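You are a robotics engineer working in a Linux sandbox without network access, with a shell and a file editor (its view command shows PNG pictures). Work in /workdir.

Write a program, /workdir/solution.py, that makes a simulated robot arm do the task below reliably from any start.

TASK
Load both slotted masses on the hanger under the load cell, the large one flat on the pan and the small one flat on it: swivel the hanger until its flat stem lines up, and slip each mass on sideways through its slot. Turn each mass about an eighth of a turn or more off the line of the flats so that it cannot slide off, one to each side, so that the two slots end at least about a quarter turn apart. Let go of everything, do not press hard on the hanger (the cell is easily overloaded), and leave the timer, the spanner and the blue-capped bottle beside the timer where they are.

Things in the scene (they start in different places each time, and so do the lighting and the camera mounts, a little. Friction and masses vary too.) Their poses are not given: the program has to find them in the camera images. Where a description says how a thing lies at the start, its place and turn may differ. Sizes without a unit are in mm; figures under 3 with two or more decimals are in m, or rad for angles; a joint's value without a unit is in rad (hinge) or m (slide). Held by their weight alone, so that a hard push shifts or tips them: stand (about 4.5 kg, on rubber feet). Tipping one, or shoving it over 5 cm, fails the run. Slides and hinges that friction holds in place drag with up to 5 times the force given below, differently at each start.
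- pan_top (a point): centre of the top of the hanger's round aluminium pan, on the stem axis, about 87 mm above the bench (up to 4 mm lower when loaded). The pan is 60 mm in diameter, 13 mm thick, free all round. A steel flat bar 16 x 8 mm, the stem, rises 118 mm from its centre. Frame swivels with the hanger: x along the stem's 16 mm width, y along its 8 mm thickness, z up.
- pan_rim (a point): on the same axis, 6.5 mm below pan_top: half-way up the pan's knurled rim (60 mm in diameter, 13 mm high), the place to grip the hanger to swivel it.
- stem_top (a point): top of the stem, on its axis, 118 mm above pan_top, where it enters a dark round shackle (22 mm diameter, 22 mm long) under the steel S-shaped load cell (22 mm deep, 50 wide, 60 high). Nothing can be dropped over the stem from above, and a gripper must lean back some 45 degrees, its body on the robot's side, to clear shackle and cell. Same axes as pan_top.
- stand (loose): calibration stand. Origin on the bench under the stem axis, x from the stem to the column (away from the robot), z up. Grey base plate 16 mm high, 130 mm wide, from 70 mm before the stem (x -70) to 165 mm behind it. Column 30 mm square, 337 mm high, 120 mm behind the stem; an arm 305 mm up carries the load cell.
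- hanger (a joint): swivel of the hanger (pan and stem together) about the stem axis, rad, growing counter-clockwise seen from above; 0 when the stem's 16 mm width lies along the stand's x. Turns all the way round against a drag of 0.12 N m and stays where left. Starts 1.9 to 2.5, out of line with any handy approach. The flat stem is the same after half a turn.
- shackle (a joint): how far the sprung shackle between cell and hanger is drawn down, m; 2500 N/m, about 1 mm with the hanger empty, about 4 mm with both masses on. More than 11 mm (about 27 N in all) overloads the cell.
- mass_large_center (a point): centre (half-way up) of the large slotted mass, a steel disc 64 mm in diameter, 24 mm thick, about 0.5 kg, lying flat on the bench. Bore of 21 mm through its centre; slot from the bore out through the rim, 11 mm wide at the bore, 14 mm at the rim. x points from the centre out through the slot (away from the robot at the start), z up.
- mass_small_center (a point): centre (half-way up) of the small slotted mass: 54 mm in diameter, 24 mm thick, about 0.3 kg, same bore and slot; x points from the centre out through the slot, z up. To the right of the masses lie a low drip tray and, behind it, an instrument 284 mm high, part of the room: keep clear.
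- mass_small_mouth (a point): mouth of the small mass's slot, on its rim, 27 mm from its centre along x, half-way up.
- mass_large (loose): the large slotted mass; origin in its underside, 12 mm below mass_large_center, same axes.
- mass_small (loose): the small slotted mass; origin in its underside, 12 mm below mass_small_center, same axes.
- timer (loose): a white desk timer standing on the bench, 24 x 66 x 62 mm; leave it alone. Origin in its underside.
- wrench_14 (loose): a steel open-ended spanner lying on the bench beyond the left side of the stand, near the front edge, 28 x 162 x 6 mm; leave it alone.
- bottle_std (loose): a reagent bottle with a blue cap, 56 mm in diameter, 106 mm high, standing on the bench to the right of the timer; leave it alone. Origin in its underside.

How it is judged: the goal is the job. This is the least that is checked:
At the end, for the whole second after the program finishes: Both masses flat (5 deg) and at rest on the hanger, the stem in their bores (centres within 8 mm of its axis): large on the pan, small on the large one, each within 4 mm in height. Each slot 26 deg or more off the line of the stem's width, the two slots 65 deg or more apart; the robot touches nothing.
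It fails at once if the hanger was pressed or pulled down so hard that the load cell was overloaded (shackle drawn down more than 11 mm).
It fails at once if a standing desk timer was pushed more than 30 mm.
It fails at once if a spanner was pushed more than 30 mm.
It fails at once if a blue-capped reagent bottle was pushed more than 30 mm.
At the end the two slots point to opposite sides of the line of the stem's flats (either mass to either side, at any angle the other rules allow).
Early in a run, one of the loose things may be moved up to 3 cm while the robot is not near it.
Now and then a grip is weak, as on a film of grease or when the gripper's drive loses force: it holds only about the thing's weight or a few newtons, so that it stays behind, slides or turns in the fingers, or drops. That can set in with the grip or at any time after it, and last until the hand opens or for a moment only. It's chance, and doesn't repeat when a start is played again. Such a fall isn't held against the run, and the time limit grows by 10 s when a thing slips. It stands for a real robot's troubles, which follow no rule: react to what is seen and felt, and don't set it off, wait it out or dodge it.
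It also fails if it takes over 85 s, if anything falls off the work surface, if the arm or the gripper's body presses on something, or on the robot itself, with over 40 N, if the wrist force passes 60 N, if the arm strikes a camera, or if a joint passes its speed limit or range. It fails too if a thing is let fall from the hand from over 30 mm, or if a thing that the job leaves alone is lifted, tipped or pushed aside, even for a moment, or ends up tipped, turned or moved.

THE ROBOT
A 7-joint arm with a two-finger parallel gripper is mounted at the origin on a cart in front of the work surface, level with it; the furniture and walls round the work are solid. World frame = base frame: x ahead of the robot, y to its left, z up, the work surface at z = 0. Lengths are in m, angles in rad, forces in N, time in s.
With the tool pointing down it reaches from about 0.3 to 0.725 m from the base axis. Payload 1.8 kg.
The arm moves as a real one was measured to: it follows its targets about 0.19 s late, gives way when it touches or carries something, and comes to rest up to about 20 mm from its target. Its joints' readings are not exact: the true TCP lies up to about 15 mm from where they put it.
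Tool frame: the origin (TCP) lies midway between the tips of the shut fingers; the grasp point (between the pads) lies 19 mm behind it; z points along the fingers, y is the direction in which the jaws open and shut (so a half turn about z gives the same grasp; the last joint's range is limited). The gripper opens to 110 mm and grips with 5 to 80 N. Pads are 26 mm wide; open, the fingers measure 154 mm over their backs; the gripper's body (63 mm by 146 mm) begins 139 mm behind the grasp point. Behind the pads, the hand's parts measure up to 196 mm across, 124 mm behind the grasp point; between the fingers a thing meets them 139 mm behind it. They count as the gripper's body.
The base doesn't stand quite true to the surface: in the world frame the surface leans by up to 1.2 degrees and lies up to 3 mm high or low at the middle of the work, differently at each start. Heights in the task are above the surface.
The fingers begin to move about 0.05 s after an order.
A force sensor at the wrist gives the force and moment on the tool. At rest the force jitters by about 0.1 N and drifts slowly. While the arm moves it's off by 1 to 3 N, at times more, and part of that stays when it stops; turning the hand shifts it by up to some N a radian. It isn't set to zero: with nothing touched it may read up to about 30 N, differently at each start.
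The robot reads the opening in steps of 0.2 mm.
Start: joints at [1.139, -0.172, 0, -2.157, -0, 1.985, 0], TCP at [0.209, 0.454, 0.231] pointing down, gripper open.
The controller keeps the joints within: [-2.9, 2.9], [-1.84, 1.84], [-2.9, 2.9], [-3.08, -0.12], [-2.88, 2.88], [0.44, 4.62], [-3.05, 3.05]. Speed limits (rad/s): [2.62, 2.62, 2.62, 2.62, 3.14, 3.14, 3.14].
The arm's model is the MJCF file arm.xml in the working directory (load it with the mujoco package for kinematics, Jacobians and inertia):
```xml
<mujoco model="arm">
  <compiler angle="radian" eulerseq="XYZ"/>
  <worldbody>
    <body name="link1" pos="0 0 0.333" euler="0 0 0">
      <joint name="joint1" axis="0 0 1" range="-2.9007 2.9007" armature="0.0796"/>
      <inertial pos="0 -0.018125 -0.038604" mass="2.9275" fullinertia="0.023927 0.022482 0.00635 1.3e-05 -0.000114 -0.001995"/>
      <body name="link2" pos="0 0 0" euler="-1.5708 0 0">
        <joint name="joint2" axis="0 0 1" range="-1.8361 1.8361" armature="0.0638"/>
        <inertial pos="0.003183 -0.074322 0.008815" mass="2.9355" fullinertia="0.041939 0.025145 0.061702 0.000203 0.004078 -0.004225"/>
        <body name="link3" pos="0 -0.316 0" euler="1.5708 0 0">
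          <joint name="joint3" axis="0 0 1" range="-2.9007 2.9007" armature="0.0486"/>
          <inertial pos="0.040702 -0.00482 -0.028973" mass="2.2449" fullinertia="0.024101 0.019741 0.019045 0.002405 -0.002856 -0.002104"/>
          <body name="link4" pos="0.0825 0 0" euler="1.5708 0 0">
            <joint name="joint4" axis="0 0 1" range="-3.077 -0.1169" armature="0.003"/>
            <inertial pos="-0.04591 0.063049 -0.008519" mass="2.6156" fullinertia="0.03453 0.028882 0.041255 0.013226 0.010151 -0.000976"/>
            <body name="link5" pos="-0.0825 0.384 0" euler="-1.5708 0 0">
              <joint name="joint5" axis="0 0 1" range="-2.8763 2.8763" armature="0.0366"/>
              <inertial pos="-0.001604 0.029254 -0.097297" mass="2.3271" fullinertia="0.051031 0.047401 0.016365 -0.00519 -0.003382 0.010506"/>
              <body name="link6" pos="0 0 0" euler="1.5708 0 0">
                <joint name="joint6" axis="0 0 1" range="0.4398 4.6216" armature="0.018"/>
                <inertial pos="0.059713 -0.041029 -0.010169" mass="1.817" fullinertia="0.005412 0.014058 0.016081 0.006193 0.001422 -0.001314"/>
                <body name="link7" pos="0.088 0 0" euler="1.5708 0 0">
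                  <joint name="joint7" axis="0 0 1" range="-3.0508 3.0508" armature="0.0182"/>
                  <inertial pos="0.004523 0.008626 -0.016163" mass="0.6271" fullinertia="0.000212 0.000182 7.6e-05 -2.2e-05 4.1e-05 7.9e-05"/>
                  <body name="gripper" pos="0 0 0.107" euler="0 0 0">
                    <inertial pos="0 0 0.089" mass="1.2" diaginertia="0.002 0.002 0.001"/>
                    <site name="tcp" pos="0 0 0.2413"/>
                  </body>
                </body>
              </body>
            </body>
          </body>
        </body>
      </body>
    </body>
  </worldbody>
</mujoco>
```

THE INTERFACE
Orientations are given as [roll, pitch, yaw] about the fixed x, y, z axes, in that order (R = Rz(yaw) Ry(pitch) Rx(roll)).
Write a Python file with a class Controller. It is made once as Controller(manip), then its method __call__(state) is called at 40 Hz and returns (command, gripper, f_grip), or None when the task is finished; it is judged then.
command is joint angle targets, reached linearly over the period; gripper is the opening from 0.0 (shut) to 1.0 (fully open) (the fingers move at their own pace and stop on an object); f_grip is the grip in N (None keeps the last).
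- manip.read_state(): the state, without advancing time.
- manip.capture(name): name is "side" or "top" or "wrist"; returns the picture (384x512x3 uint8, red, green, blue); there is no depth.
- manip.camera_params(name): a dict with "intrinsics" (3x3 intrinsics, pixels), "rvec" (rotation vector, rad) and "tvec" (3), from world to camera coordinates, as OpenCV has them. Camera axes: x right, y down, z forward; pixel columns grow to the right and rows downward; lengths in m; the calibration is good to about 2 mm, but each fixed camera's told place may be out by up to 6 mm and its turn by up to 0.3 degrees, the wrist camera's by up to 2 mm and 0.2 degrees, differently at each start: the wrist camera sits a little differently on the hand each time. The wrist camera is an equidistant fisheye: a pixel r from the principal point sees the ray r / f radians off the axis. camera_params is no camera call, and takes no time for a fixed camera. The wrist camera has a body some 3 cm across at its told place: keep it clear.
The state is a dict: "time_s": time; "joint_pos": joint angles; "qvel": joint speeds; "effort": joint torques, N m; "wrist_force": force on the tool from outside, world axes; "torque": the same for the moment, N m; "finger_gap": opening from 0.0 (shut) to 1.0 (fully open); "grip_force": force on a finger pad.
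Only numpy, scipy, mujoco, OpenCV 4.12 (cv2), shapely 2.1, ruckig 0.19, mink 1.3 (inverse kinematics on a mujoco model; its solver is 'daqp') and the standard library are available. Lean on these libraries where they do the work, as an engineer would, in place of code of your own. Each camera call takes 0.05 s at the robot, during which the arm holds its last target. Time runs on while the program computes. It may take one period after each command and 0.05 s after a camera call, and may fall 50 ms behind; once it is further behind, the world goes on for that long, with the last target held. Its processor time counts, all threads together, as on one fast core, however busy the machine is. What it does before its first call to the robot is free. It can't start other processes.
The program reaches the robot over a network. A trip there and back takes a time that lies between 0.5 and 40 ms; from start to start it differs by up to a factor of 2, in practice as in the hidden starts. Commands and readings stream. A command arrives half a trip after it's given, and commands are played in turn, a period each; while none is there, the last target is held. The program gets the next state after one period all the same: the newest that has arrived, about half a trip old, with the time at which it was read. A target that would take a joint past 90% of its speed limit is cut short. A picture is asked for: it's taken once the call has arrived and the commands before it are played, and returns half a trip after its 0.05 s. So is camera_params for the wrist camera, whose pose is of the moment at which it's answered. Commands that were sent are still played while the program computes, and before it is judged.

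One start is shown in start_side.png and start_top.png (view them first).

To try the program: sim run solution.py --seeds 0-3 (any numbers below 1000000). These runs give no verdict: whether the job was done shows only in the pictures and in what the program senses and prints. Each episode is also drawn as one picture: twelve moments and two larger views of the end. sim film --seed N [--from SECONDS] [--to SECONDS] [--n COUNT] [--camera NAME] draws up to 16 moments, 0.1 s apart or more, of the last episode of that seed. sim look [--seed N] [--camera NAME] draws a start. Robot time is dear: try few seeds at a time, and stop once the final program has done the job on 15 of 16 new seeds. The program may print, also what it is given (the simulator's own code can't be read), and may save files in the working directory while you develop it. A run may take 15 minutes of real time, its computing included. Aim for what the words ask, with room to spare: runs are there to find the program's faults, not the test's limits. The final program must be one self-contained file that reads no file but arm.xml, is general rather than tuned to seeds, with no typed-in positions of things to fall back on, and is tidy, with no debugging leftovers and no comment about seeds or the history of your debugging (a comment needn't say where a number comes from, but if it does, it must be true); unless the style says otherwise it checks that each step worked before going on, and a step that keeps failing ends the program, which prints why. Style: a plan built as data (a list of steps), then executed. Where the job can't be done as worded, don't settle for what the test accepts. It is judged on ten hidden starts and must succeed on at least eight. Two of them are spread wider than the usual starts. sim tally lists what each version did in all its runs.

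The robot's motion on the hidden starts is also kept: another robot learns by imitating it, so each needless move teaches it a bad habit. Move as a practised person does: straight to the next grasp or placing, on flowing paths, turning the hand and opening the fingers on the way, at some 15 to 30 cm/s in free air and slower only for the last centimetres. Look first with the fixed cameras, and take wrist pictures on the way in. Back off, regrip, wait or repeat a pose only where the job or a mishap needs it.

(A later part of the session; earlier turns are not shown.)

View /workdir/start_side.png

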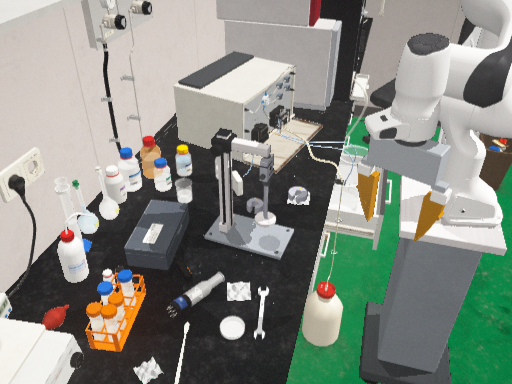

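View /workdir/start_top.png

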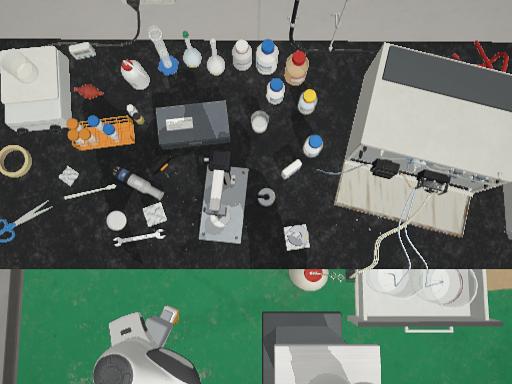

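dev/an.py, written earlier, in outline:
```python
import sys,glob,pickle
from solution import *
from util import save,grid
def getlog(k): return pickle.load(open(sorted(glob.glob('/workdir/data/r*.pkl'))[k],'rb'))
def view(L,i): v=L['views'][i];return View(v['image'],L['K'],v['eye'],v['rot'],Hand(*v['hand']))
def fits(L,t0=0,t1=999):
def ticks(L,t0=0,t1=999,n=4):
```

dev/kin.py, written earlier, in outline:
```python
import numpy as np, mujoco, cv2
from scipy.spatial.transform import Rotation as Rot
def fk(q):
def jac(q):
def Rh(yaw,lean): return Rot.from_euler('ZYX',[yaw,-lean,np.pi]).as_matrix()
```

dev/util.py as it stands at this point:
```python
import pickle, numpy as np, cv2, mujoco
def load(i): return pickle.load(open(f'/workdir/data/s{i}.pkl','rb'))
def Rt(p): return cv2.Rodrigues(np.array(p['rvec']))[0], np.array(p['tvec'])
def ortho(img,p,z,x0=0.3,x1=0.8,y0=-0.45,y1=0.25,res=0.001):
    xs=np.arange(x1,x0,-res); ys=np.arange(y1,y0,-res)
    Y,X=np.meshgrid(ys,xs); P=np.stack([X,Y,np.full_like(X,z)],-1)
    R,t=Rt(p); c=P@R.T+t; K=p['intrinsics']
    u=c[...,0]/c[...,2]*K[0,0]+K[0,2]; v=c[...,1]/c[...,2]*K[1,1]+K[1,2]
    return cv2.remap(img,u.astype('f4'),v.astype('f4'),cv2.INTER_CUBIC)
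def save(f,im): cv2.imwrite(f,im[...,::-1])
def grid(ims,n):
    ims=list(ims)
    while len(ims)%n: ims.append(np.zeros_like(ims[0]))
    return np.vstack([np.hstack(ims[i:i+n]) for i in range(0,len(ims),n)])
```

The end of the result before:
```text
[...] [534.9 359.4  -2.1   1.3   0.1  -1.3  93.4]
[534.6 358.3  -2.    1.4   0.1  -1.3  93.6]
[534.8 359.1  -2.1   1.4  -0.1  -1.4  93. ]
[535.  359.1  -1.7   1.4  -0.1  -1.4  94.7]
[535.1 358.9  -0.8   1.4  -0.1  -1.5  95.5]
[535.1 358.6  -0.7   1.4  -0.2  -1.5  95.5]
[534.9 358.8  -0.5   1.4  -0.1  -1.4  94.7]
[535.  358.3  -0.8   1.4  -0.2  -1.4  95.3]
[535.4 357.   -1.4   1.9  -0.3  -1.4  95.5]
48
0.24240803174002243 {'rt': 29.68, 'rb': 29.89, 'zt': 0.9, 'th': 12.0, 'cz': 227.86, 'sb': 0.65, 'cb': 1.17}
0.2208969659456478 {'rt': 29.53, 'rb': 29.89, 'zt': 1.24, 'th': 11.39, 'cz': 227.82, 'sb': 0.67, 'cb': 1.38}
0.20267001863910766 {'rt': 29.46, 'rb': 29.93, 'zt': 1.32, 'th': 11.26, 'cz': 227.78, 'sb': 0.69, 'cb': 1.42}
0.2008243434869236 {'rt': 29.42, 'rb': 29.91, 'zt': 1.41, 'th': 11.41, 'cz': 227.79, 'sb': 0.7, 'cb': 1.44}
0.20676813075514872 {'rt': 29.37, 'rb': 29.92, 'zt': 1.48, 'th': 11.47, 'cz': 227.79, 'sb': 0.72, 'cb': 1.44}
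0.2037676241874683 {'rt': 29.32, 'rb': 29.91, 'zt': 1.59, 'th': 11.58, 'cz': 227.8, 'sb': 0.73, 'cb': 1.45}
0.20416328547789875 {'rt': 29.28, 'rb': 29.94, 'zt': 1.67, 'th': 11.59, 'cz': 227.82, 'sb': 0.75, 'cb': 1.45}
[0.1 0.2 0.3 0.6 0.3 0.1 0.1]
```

```bash
cd /workdir/dev; cat > cal4.py <<'E'
from an import *
from kin import fk
from util import Rt
def width(v,p):
    az=np.arctan2(*(p[:3]-v.eye)[1::-1]);l=heading(az+np.pi/2);s=np.arange(-.013,.013,.0001);W=[]
    for z in np.arange(.13,.18,.004):
        c=p[:3]+rotation_of(p)[:,2]*z
        if not v.sees(c[None],[stand_solids(p)[k] for k in('cell','shackle')])[0]: continue
        g=sample(v.grey,v.project(c+s[:,None]*l));d=abs(g[6:]-g[:-6]);ss=s[3:-3]
        def e(m):
            x=d*m;k=x.argmax();w=np.clip(x-x[k]*.5,0,None)*(abs(ss-ss[k])<.0015);return (w@ss)/w.sum()
        W.append(e(ss>.003)-e(ss<-.003))
    return az/DEG,np.median(W)*1e3,np.std(W)*1e3
def model(a): return 16*abs(np.sin(a))+8*abs(np.cos(a))
log,pp=pickle.load(open('../data/e1.pkl','rb'))
for k in (0,3,4,5):
    R,t=Rt(pp[k][1]);v=View(pp[k][0],pp[k][1]['intrinsics'],-R.T@t,R.T,Hand(*fk(pp[k][3]['joint_pos']),.088))
    p=fit_stand(v,np.array([.55,.243,0,-.198,0,0,2.13]),[.01,.01,.01,.1,.02,.02,.1],search=.01).pose;w=width(v,p);print(np.array(w),p[6]/DEG,model(p[6]-w[0]*DEG))
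for k in (-3,-2,-1):
    L=getlog(k);print()
    for i,kind,p,s,sup,e in L['fits']:
        if kind=='stand':
            w=width(view(L,i),p);print(i,L['views'][i]['step'][:20],np.array(w),'est %.1f model %.1f'%(p[6]/DEG,model(p[6]-w[0]*DEG)))
E
python cal4.py 2>/dev/null
```

```text
[87.8 15.5  0.1] 125.05115093778674 16.047563973913736
[87.8 15.7  0.1] 126.58002972289326 16.254919863312193
[62.1 17.5  0.1] 123.53519711131966 17.877825739009378
[25.8 17.4  0.7] 124.96670750649258 17.073413826009013

0 grip the pan [78.6 16.5  1.5] est 115.4 model 16.0
1 grip the pan [101.7  14.3   2.2] est 119.7 model 12.6
2 grip the pan [106.7  14.1   1.8] est 122.3 model 12.0
3 swivel the hanger [52.6 12.9  2.6] est 70.0 model 12.4
8 line up the large ma [72.9  8.6  2.1] est 70.2 model 8.7
9 slip on the large ma [71.1  9.   2.4] est 70.2 model 8.2
10 slip on the large ma [71.   9.3  2.7] est 70.1 model 8.2
11 slip on the large ma [70.8  9.3  2. ] est 70.2 model 8.2
12 slip on the large ma [71.1  9.2  1.1] est 70.1 model 8.3
13 slip on the large ma [71.  10.6  1. ] est 70.0 model 8.3
14 twist the large mass [73.8 10.5  1.2] est 70.3 model 9.0
15 twist the large mass [92.8 12.2  2.1] est 75.6 model 12.4
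16 twist the large mass [120.8  16.1   2.6] est 76.8 model 16.9
17 set down the large m [129.   17.1   2. ] est 77.7 model 17.5
22 line up the small ma [88.2 13.8  4.1] est 77.1 model 10.9
23 line up the small ma [88.7 15.5  3.7] est 77.1 model 11.1
24 slip on the small ma [88.9 17.1  2.5] est 77.0 model 11.1
25 slip on the small ma [89.8 17.1  3.3] est 76.8 model 11.4
26 slip on the small ma [91.5 12.7  3.6] est 76.5 model 11.9
27 slip on the small ma [94.  15.2  2.9] est 76.5 model 12.4
28 slip on the small ma [95.7 16.4  3.3] est 76.8 model 12.8
29 twist the small mass [92.8 17.5  3.8] est 76.6 model 12.1
30 twist the small mass [70.7 18.1  4.8] est 75.2 model 9.2
31 twist the small mass [45.7 17.7  3.1] est 75.7 model 14.9
33 RECOVER set down the [43.5 16.5  2.9] est 75.7 model 15.3

0 grip the pan [79.2 16.   1.6] est 113.0 model 15.5
1 grip the pan [87.4 16.9  2. ] est 112.8 model 14.1
2 grip the pan [90.7 13.7  0.8] est 113.2 model 13.5
3 swivel the hanger [59.5 13.3  2. ] est 79.0 model 12.9
14 line up the large ma [71.7 17.5  2.7] est 79.0 model 10.0
15 slip on the large ma [60.9 16.9  2.9] est 79.4 model 12.6
16 slip on the large ma [61.7 17.3  3.1] est 79.8 model 12.6
17 slip on the large ma [59.4 14.3  2.7] est 80.5 model 13.2
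18 slip on the large ma [56.5 15.6  2.4] est 80.6 model 13.8
19 slip on the large ma [54.8 14.1  2.6] est 80.6 model 14.2
20 twist the large mass [58.1 15.7  2.9] est 81.1 model 13.6
22 RECOVER twist the la [90.7  9.5  2.5] est 82.5 model 10.2

0 grip the pan [79.6 14.   1.6] est 105.9 model 14.3
1 grip the pan [83.3 13.9  1.6] est 107.0 model 13.8
2 grip the pan [85.8 13.3  1.2] est 107.9 model 13.4
3 swivel the hanger [71.7 12.7  2.1] est 94.1 model 13.5
8 line up the large ma [77.5 12.3  2.1] est 94.0 model 12.2
9 slip on the large ma [78.2 11.9  2.4] est 94.0 model 12.1
10 slip on the large ma [75.8 12.3  0.9] est 93.8 model 12.6
11 slip on the large ma [73.  12.7  0.9] est 93.9 model 13.2
12 slip on the large ma [69.3 13.7  3.3] est 94.0 model 14.0
14 RECOVER slip on the  [68.1 15.6  4.1] est 93.9 model 14.2
17 slip on the large ma [67.2 15.8  4.2] est 93.9 model 14.3
18 slip on the large ma [66.8 16.3  3.7] est 94.0 model 14.4
19 twist the large mass [69.  16.9  3.9] est 94.1 model 14.0
20 twist the large mass [89.1 16.3  3.3] est 94.5 model 9.5
22 RECOVER twist the la [115.4  12.8   2. ] est 99.1 model 12.2
25 RECOVER pick the lar [115.4  12.8   1.5] est 99.5 model 12.1
28 RECOVER pick the lar [115.2  12.9   1.8] est 100.1 model 11.9
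31 twist the large mass [121.   14.7   2.1] est 101.6 model 12.9
32 twist the large mass [124.3  15.5   1.7] est 101.8 model 13.5
33 twist the large mass [125.3  14.7   1.9] est 101.8 model 13.7
34 set down the large m [124.8  14.5   2.2] est 102.0 model 13.6
39 line up the small ma [101.4  15.4   3.4] est 101.5 model 8.0
40 slip on the small ma [99.8 14.9  3.5] est 100.1 model 8.1
41 slip on the small ma [98.  10.2  3.1] est 100.2 model 8.6
43 RECOVER slip on the  [97.7  9.4  1.4] est 100.2 model 8.7
43 RECOVER slip on the  [97.7  9.4  2.8] est 100.2 model 8.7
```

```bash
cd /workdir/dev; cat > cal5.py <<'E'
from an import *
from kin import fk
from scipy.interpolate import CubicHermiteSpline
for age in (0.03,.04,.05,.06,.07,.08,.09):
  out=[]
  for k in (-3,-2,-1):
    L=getlog(k);S={T['st']['time_s']:T['st'] for T in L['ticks']};S.update({v['t']:v['st'] for v in L['views']});t=sorted(S)
    sp=CubicHermiteSpline(t,[S[a]['joint_pos'] for a in t],[S[a]['qvel'] for a in t]);grp={}
    for i,kind,p,s,sup,e in L['fits']:
        v=L['views'][i]
        if v['step'].startswith('pick') and v['t']<(18 if k==-3 else 9) or (kind=='stand' and v['step'][:4] in('grip','line','slip') and v['t']<12):
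            tcp,R,_=v['hand'];t2,R2=fk(sp(v['t']-age));grp.setdefault((kind,v['step'][:4]=='grip'),[]).append(t2+R2@R.T@(p[:3]+UP*(.087 if kind=='stand' else .024)-tcp))
    for g in grp.values(): g=np.array(g)[:,:2];out+=list((g-g.mean(0)).ravel())
  print(age,np.std(out)*1e3)
print(np.round(np.diff(t)[100:160]*1e3))
E
python cal5.py; python -c "
from an import *
L=getlog(-3)
for T in L['ticks']:
    if 11.6<T['st']['time_s']<14.4: print('%.2f'%T['st']['time_s'],T['pose']*[1e3,1e3,1e3,1/DEG],T['f'],(T['st']['torque'])*100,T['st']['qvel']*100)
"
```

```text
0.03 1.3102757777279126
0.04 0.8592834375382111
0.05 0.4881528352488906
0.06 0.5323757434458725
0.07 0.9723604318174169
0.08 1.51550614541901
0.09 2.0998713852653106
[25. 25. 25. 25. 25. 25. 25. 25. 25. 25. 25. 25. 25. 67. 25. 25. 25. 25. 25. 25. 25. 25. 25. 67. 25. 25. 25. 25. 25. 25. 25. 25. 25. 25. 25. 25. 25. 25. 25. 25. 25. 25. 25. 25. 25. 25. 25. 25. 25. 25. 25. 25. 25. 25.
 25. 25. 25. 25. 25. 25.]
11.62 [501.2 356.6 109.4  56. ] [-1.1 -1.3 -1.1] [-218.5  153.   -11.1] [-10.2  -2.2  17.7  13.1   0.    9.8   7.6]
11.65 [501.6 357.9 109.3  56. ] [-1.1 -1.4 -1. ] [-216.3  152.8  -10.2] [-9.2 -1.9 15.  11.9 -0.   8.   6.3]
11.68 [501.9 359.  109.3  56. ] [-1.2 -1.4 -1.2] [-214.9  153.9   -8.6] [-7.4 -1.3 12.6 10.1  0.2  6.1  5.4]
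11.70 [502.1 360.  109.3  56. ] [-1.3 -1.2 -1.5] [-216.1  156.5   -7.4] [-6.   0.  10.9  9.1 -0.   4.6  6.8]
11.72 [502.4 360.8 109.3  56. ] [-1.2 -1.2 -1.1] [-210.1  155.9   -5.4] [-5.5 -2.6  9.6  7.9  0.2  8.4  6. ]
11.75 [502.7 361.4 109.2  56. ] [-1.  -1.1 -1. ] [-212.9  154.7   -7.1] [-3.9 -3.8  8.6  6.1  0.2  9.9  5.4]
11.78 [503.7 362.5 109.2  55.7] [-0.9 -0.9 -1. ] [-215.1  154.5   -8.7] [-3.2 -2.8  7.1  5.2  0.2  8.8  4.8]
11.88 [503.9 362.6 109.1  55.7] [-1.1 -0.9 -0.8] [-218.2  155.6  -10.4] [-1.8 -0.9  3.2  1.8  0.4  4.7  2.7]
11.91 [504.1 362.6 109.1  55.6] [-1.1 -1.  -0.6] [-218.5  155.5  -11.3] [-1.7 -0.9  2.7  1.7 -0.2  3.9  2.1]
11.93 [504.2 362.6 109.1  55.6] [-0.9 -1.1 -0.7] [-218.7  155.9  -12. ] [-1.6 -0.8  2.4  1.5  0.2  2.6  0.9]
11.96 [504.3 362.6 109.   55.6] [-0.8 -1.2 -0.7] [-218.6  156.3  -11.5] [-1.6 -0.6  1.8  1.   0.1  2.1  0.8]
11.98 [504.4 362.6 109.   55.6] [-1.  -1.2 -0.9] [-212.1  165.7   -1.4] [-1.8 -0.2  0.9  0.5  0.1 -0.6 -0.1]
12.01 [504.6 362.4 109.1  55.5] [-1.  -1.3 -1. ] [-224.3  165.6   -6.3] [-3.8 -1.1  0.6  0.9  0.3 -1.8 -1.1]
12.03 [504.7 362.4 109.1  55.6] [-1.  -1.3 -0.8] [-219.8  155.7  -12.5] [-6.7 -1.  -0.1  1.6 -1.5 -9.  -8.5]
12.06 [504.9 362.4 109.2  55.8] [-1.  -1.2 -0.9] [-222.2  153.5  -14. ] [-10.6  -0.6   0.2   2.3  -5.5 -17.1 -15.4]
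12.08 [504.9 362.5 109.2  56.1] [-0.9 -1.1 -1.3] [-221.6  153.3  -12.3] [-14.6  -0.1  -0.    3.5 -10.6 -24.9 -20.1]
12.11 [504.8 362.7 109.2  56.5] [-1.1 -0.9 -1.5] [-221.4  153.9   -9.6] [-18.8   0.4   0.2   4.5 -15.  -31.9 -24. ]
12.13 [504.7 362.8 109.2  57. ] [-1.2 -0.8 -1.5] [-222.9  153.    -8.8] [-22.8  -0.2  -0.2   5.7 -19.7 -38.5 -28. ]
12.16 [504.  363.3 109.2  60. ] [-1.2 -0.7 -1.5] [-224.4  151.7   -8.1] [-26.7   0.2  -0.1   7.3 -24.1 -44.7 -32.2]
12.26 [503.8 363.3 109.2  61. ] [-1.3 -0.3 -1.1] [-234.4  126.6  -17.4] [-47.6  -0.3   3.2  16.1 -45.6 -72.7 -53.5]
12.28 [503.5 363.3 109.2  62.1] [-1.4 -0.4 -1.4] [-232.2  148.8    8.2] [-52.   -0.5   5.2  18.  -43.1 -74.5 -49.5]
12.31 [503.6 363.2 109.4  63.1] [-1.1 -0.4 -1.5] [-230.3  147.5   12.3] [-51.6  -1.8   6.7  18.1 -35.  -65.7 -43.1]
12.33 [504.2 362.8 109.8  63.8] [-0.6 -0.8 -1.5] [-232.9  139.1    7.4] [-48.5  -2.4   6.2  16.2 -26.9 -53.2 -37.6]
12.36 [504.7 362.2 110.   64.7] [-0.5 -1.6 -0.9] [-239.6   83.   -41. ] [-53.9  -3.3   9.3  20.8 -45.9 -61.5 -57. ]
12.38 [504.8 361.6 110.   65.9] [-1.  -1.7 -1. ] [-252.2  116.    -9.6] [-64.5   0.7  13.9  26.7 -54.5 -77.5 -60.9]
12.41 [504.6 361.5 109.8  67.3] [-1.6 -2.3 -0.2] [-262.3  103.3  -18.8] [-76.5   0.7  21.7  34.3 -62.8 -88.7 -67.2]
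12.43 [504.1 361.7 109.6  68.9] [-1.4 -2.5 -0.4] [-262.   104.7   -8.9] [-87.   -0.3  28.9  41.2 -67.4 -96.8 -69.5]
12.46 [503.6 362.2 109.3  70.5] [-1.5 -1.8 -0.3] [-258.9  100.9   -4.5] [-94.5   0.1  35.1  47.  -69.2 -99.7 -70.1]
12.48 [503.2 362.7 109.1  72.2] [-2.  -1.3 -0.4] [-258.9   93.4   -3.2] [-100.     0.2   39.9   51.5  -70.1 -100.6  -70.7]
12.51 [502.8 363.3 109.   74. ] [-2.2 -1.1  0.4] [-260.6   83.9   -3.4] [-104.1    0.1   44.6   55.5  -70.6  -99.5  -71. ]
12.53 [503.  363.7 108.6  80.7] [-1.8 -1.7  0.3] [-279.3   71.2  -10.6] [-106.9    1.    47.9   59.1  -71.9  -95.4  -70.2]
12.63 [502.9 363.6 108.5  82.5] [-1.2 -2.3  0.4] [-287.6   19.2  -26.8] [-114.7    7.3   57.9   72.2  -77.4  -97.7  -75.1]
12.66 [502.8 363.5 108.4  84.3] [-0.9 -2.2  0.3] [-292.4   43.1    5.2] [-114.1    8.7   58.9   72.7  -71.5  -95.   -65.4]
12.68 [502.9 363.3 108.4  85.9] [-0.9 -1.7  0.1] [-284.3   40.5   11.2] [-105.6    9.1   54.5   67.2  -57.1  -82.8  -52.3]
12.71 [503.6 363.  108.6  87.1] [-0.8 -1.7  0.4] [-271.4   28.1    5.9] [-92.5   9.9  48.3  59.3 -42.2 -68.2 -42.4]
12.73 [504.3 362.7 108.8  88.3] [-0.5 -2.4  0.5] [-271.2  -15.9  -30.6] [-90.1  10.6  47.6  61.2 -47.9 -69.6 -54.8]
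12.76 [504.5 362.5 108.8  89.8] [-1.3 -3.1  0.8] [-286.3  -10.8  -18.8] [-100.    11.2   56.3   72.5  -63.6  -79.5  -66.2]
12.78 [503.9 362.6 108.7  91.7] [-1.6 -3.6  0.5] [-290.1  -18.2  -16.3] [-113.9   14.    69.    89.1  -79.9  -93.4  -77.4]
12.81 [503.  363.1 108.6  93.9] [-1.5 -3.  -0.2] [-294.3  -12.8   -0.4] [-123.    18.1   77.   100.8  -84.8 -100.9  -77. ]
12.83 [502.2 363.6 108.4  96.2] [-0.9 -3.  -0.2] [-313.1  -31.9   -4.5] [-125.8   22.4   79.3  107.8  -83.9  -97.7  -72.2]
12.86 [501.9 363.7 108.2  98.3] [-0.3 -3.4 -0.5] [-326.8  -48.8   -5.2] [-123.4   25.9   78.   110.3  -81.8  -91.2  -66.8]
12.88 [502.1 363.4 107.8 100.3] [ 0.5 -3.5 -0.4] [-322.3  -61.3   -6.7] [-118.2   27.7   75.   108.7  -75.6  -86.1  -61.2]
12.91 [503.3 363.3 107.1 106.6] [ 1.5 -2.9 -0.3] [-303.3  -71.3   -8. ] [-110.1   27.6   70.3  103.7  -66.2  -81.   -55.2]
13.01 [503.4 363.4 106.8 107.6] [ 1.2 -2.7  0.2] [-269.8  -90.    -6.4] [-66.7  15.6  47.9  63.4 -37.  -45.6 -30.9]
13.03 [503.2 363.4 106.6 108.6] [ 0.5 -2.1  0.3] [-279.6  -83.7    7.4] [-58.6  12.5  42.7  54.  -33.6 -39.4 -26.6]
13.06 [503.  363.2 106.3 109.4] [ 0.3 -1.6 -0.2] [-277.9  -87.3    8.4] [-48.8  10.1  35.9  44.3 -26.7 -31.6 -22. ]
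13.08 [502.9 363.1 106.  110. ] [ 0.1 -1.  -0.6] [-275.4  -91.8    6.5] [-39.8   8.2  29.5  35.3 -19.8 -24.6 -17.8]
13.11 [502.9 363.1 105.8 110.6] [-0.  -0.7 -0.6] [-279.4  -97.3    5.6] [-32.5   8.9  22.3  30.  -13.5 -25.  -17.4]
13.13 [502.8 363.1 105.8 111. ] [ 0.2 -0.7 -0.2] [-267.   -94.6    6.3] [-30.4   2.8  23.6  24.1 -14.2 -16.8 -13.4]
13.16 [502.8 363.  105.7 111.3] [-0.2 -0.9 -0.3] [-269.9  -96.3    7.4] [-27.4   0.3  22.8  18.9 -12.8 -11.2 -11.3]
13.18 [502.7 363.  105.6 111.6] [-0.2 -0.9 -0.3] [-267.5  -96.7    8.6] [-23.8   0.5  19.3  16.6  -9.8 -10.1 -10.2]
13.21 [502.7 363.  105.5 111.9] [-0.2 -1.1 -0.2] [-266.5  -97.7    8.4] [-19.9   1.3  15.7  13.7  -7.3  -9.7  -9.7]
13.23 [502.7 362.9 105.4 112.1] [ 0.1 -1.1 -0.5] [-264.9  -98.9    7.2] [-16.7   1.7  12.5  11.3  -5.   -8.5  -8.3]
13.26 [502.8 362.8 105.4 112.2] [ 0.1 -0.9 -0.8] [-262.5 -101.2    4.6] [-13.7   1.5  10.4   8.4  -2.9  -6.3  -6.7]
13.28 [502.8 362.8 105.3 112.3] [ 0.1 -0.7 -0.8] [-260.3 -102.4    3.7] [-10.6   0.7   8.5   6.1  -1.9  -4.3  -4.8]
13.31 [502.9 362.8 105.2 112.4] [ 0.1 -0.7 -0.9] [-259.5 -103.2    3.2] [-7.8 -0.   6.8  3.4 -0.4 -1.9 -3.4]
13.33 [503.1 362.8 105.1 112.4] [-0.  -0.6 -0.8] [-250.7  -99.9    2.9] [-5.6  0.2  4.7  2.   0.5  0.4 -2. ]
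13.36 [503.1 362.8 105.  112.4] [ 0.1 -0.8 -0.8] [-263.8 -111.    -1.9] [-3.7  0.1  3.5  1.  -0.1 -0.5 -1. ]
13.38 [503.1 362.7 104.8 112.4] [-0.2 -0.6 -0.8] [-246.1 -101.9   -0.8] [-2.8  0.2  2.8 -0.2 -0.2 -0.2 -0.5]
13.41 [503.  362.7 104.7 112.4] [-0.3 -1.  -1. ] [-264.9 -106.3    3.3] [-2.3  0.3  3.1 -0.2 -0.2 -0.1  0.2]
13.43 [502.9 362.8 104.5 112.4] [-0.5 -1.  -0.8] [-255.3  -99.9    4.3] [-2.6  0.   3.8  0.2  0.3  0.2  0.1]
13.46 [502.8 362.9 104.2 112.4] [-0.5 -1.3 -0.5] [-257.7 -100.3    5.1] [-2.4  0.   4.2 -0.3 -0.4  1.7 -0.4]
13.48 [502.8 362.9 103.9 112.4] [-0.7 -1.4 -0.5] [-260.7 -100.     6.7] [-2.5  0.3  4.7 -0.2  0.6  3.3 -1. ]
13.51 [502.8 363.  103.5 112.4] [-0.6 -1.4 -0.4] [-264.7 -100.7    7. ] [-3.1  0.5  5.1 -0.2 -0.   4.1 -1.6]
13.53 [502.8 362.9 103.  112.4] [-0.6 -1.2 -0.5] [-259.8 -103.3    3.9] [-2.8  0.9  5.3 -0.   0.3  4.6 -2. ]
13.56 [502.9 362.9 102.4 112.4] [-0.5 -1.3 -0.2] [-262.9 -102.7    5.5] [-3.   1.6  5.5 -0.2  0.2  4.9 -2.4]
13.58 [502.9 362.9 101.7 112.4] [-0.8 -1.4 -0.4] [-259.5 -104.2    3.3] [-3.4  1.7  5.9 -0.3  0.   4.9 -2.9]
13.61 [502.9 362.9 101.  112.5] [-0.5 -1.7 -0.2] [-246.1  -96.6    6.6] [-3.2  1.4  5.6 -0.4  1.1  3.4 -3.2]
13.63 [502.8 363.  100.5 112.5] [-0.4 -1.9  0.3] [-234.9  -89.3    9.9] [-3.8  1.1  5.5 -0.4  2.2  2.  -3.7]
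13.66 [502.8 363.1 100.1 112.5] [-0.2 -2.   0.9] [-228.8  -84.2   12.9] [-3.5  0.5  4.7  0.   2.6  1.2 -4. ]
13.68 [502.8 363.2  99.9 112.5] [-0.2 -2.3  1.4] [-227.6  -80.    16.7] [-3.6 -0.   3.8  0.2  1.9  0.4 -3.5]
13.71 [502.9 363.3  99.8 112.5] [-0.5 -2.4  1.8] [-221.2  -68.7   23.7] [-3.  -0.   2.5 -0.   1.8  0.2 -3.3]
13.73 [503.  363.2  99.8 112.5] [-0.7 -2.4  2.2] [-219.3  -65.4   26.6] [-2.9 -0.2  1.7 -0.2  1.6  0.3 -3.5]
13.76 [503.1 363.1  99.7 112.5] [-0.8 -2.3  2.4] [-213.7  -64.3   26.5] [-3.   0.2  1.9  0.   2.1  0.2 -3. ]
13.78 [503.3 363.1  99.7 112.5] [-0.8 -2.3  2.5] [-211.6  -67.5   23. ] [-2.7  0.4  1.8 -0.1  2.5 -0.3 -3. ]
13.81 [503.4 363.1  99.7 112.5] [-0.7 -2.4  2.4] [-209.5  -67.8   21.7] [-2.4 -0.1  1.8 -0.1  2.4 -0.1 -2.5]
13.83 [503.5 363.2  99.7 112.5] [-0.5 -2.3  2.3] [-209.5  -68.    21.3] [-2.   0.4  1.8 -0.1  1.5  0.1 -2. ]
13.86 [503.6 363.2  99.7 112.5] [-0.6 -2.1  2.3] [-208.1  -67.1   21.8] [-1.7 -0.   1.7  0.2  0.7  0.  -1.5]
13.88 [503.6 363.2  99.6 112.5] [-0.6 -2.2  2.5] [-205.7  -66.3   21.7] [-1.5 -0.2  1.5 -0.4 -0.2 -0.2 -0.5]
13.91 [503.5 363.2  99.5 112.5] [-0.6 -2.2  2.6] [-205.6  -66.    21. ] [-1.2  0.3  1.3  0.   0.3 -0.1  0.1]
13.93 [503.5 363.2  99.5 112.5] [-0.7 -2.2  2.8] [-203.7  -69.    18.7] [-0.1  0.   0.8 -0.1 -0.1  0.2 -0.2]
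13.96 [503.5 363.3  99.4 112.5] [-0.7 -2.2  2.8] [-209.2  -69.6   20.5] [-0.1 -0.1  0.5 -0.3  0.3  0.1 -0. ]
13.98 [503.4 363.3  99.4 112.5] [-0.6 -2.1  3.1] [-200.4  -70.3   16.3] [-0.1  0.1  0.1  0.1 -0.2  0.2 -0.4]
14.01 [503.4 363.3  99.4 112.5] [-0.6 -2.4  3.1] [-208.7  -68.6   21.4] [-0.   0.1  0.2  0.2 -0.   0.4  0. ]
14.03 [503.4 363.3  99.3 112.5] [-0.4 -2.2  3.1] [-189.9  -69.     9.7] [-0.  -0.2  0.7 -0.1  1.2  0.5  0.4]
14.06 [503.4 363.4  99.1 112.5] [-0.5 -1.5  4.1] [-138.8  -50.     5.1] [ 0.6 -0.4  2.8 -0.8 -0.9  5.1  0.2]
14.08 [503.5 363.5  98.7 112.5] [ 0.  -1.3  4.3] [-151.6  -63.    -2.1] [ 0.3  0.2  4.7 -1.8 -0.2  9.5  0.2]
14.11 [502.9 364.4  94.9 112.4] [ 0.  -1.2  4.4] [-153.4  -61.7   -0.6] [-0.4  0.   6.4 -2.7  0.2 10.8  0. ]
14.22 [502.5 364.5  94.1 112.4] [-0.3 -1.2  4.4] [-154.2  -60.7    0.4] [ 1.1  1.4  5.  -3.2  0.2  6.  -0.1]
14.24 [502.1 364.7  93.3 112.4] [-0.4 -1.   4.5] [-155.7  -60.1    1.6] [ 1.3  1.5  3.9 -2.8 -0.   4.7 -0.3]
14.27 [501.7 364.9  92.6 112.4] [-0.5 -1.   4.3] [-155.4  -60.3    1.9] [ 1.5  1.7  3.  -2.5  0.2  3.7  0.3]
14.29 [501.4 365.   91.9 112.4] [-0.6 -0.7  4.2] [-154.8  -60.2    2.3] [ 1.6  1.9  2.4 -1.6  0.1  2.8  0.2]
14.32 [501.3 364.9  91.6 112.5] [-1.2 -0.   4. ] [-142.2  -38.5   15.8] [0.  2.9 0.3 0.1 0.6 0.3 0.2]
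14.34 [501.6 364.4  91.3 112.4] [-1.7  1.1  3.8] [-130.7  -47.3    4.2] [-4.1  2.3 -1.9  1.2 -0.3 -3.7 -1.8]
14.37 [502.2 363.3  91.3 112.4] [-1.8  1.3  3.8] [-135.1  -51.8    1.9] [-10.1   1.7  -3.1   2.3  -4.   -3.2  -5.4]
14.39 [503.2 361.3  91.5 112.3] [-1.7  1.4  3.9] [-139.4  -55.9    0.6] [-15.7   1.6  -4.4   4.5  -7.9  -9.3  -8.7]
```

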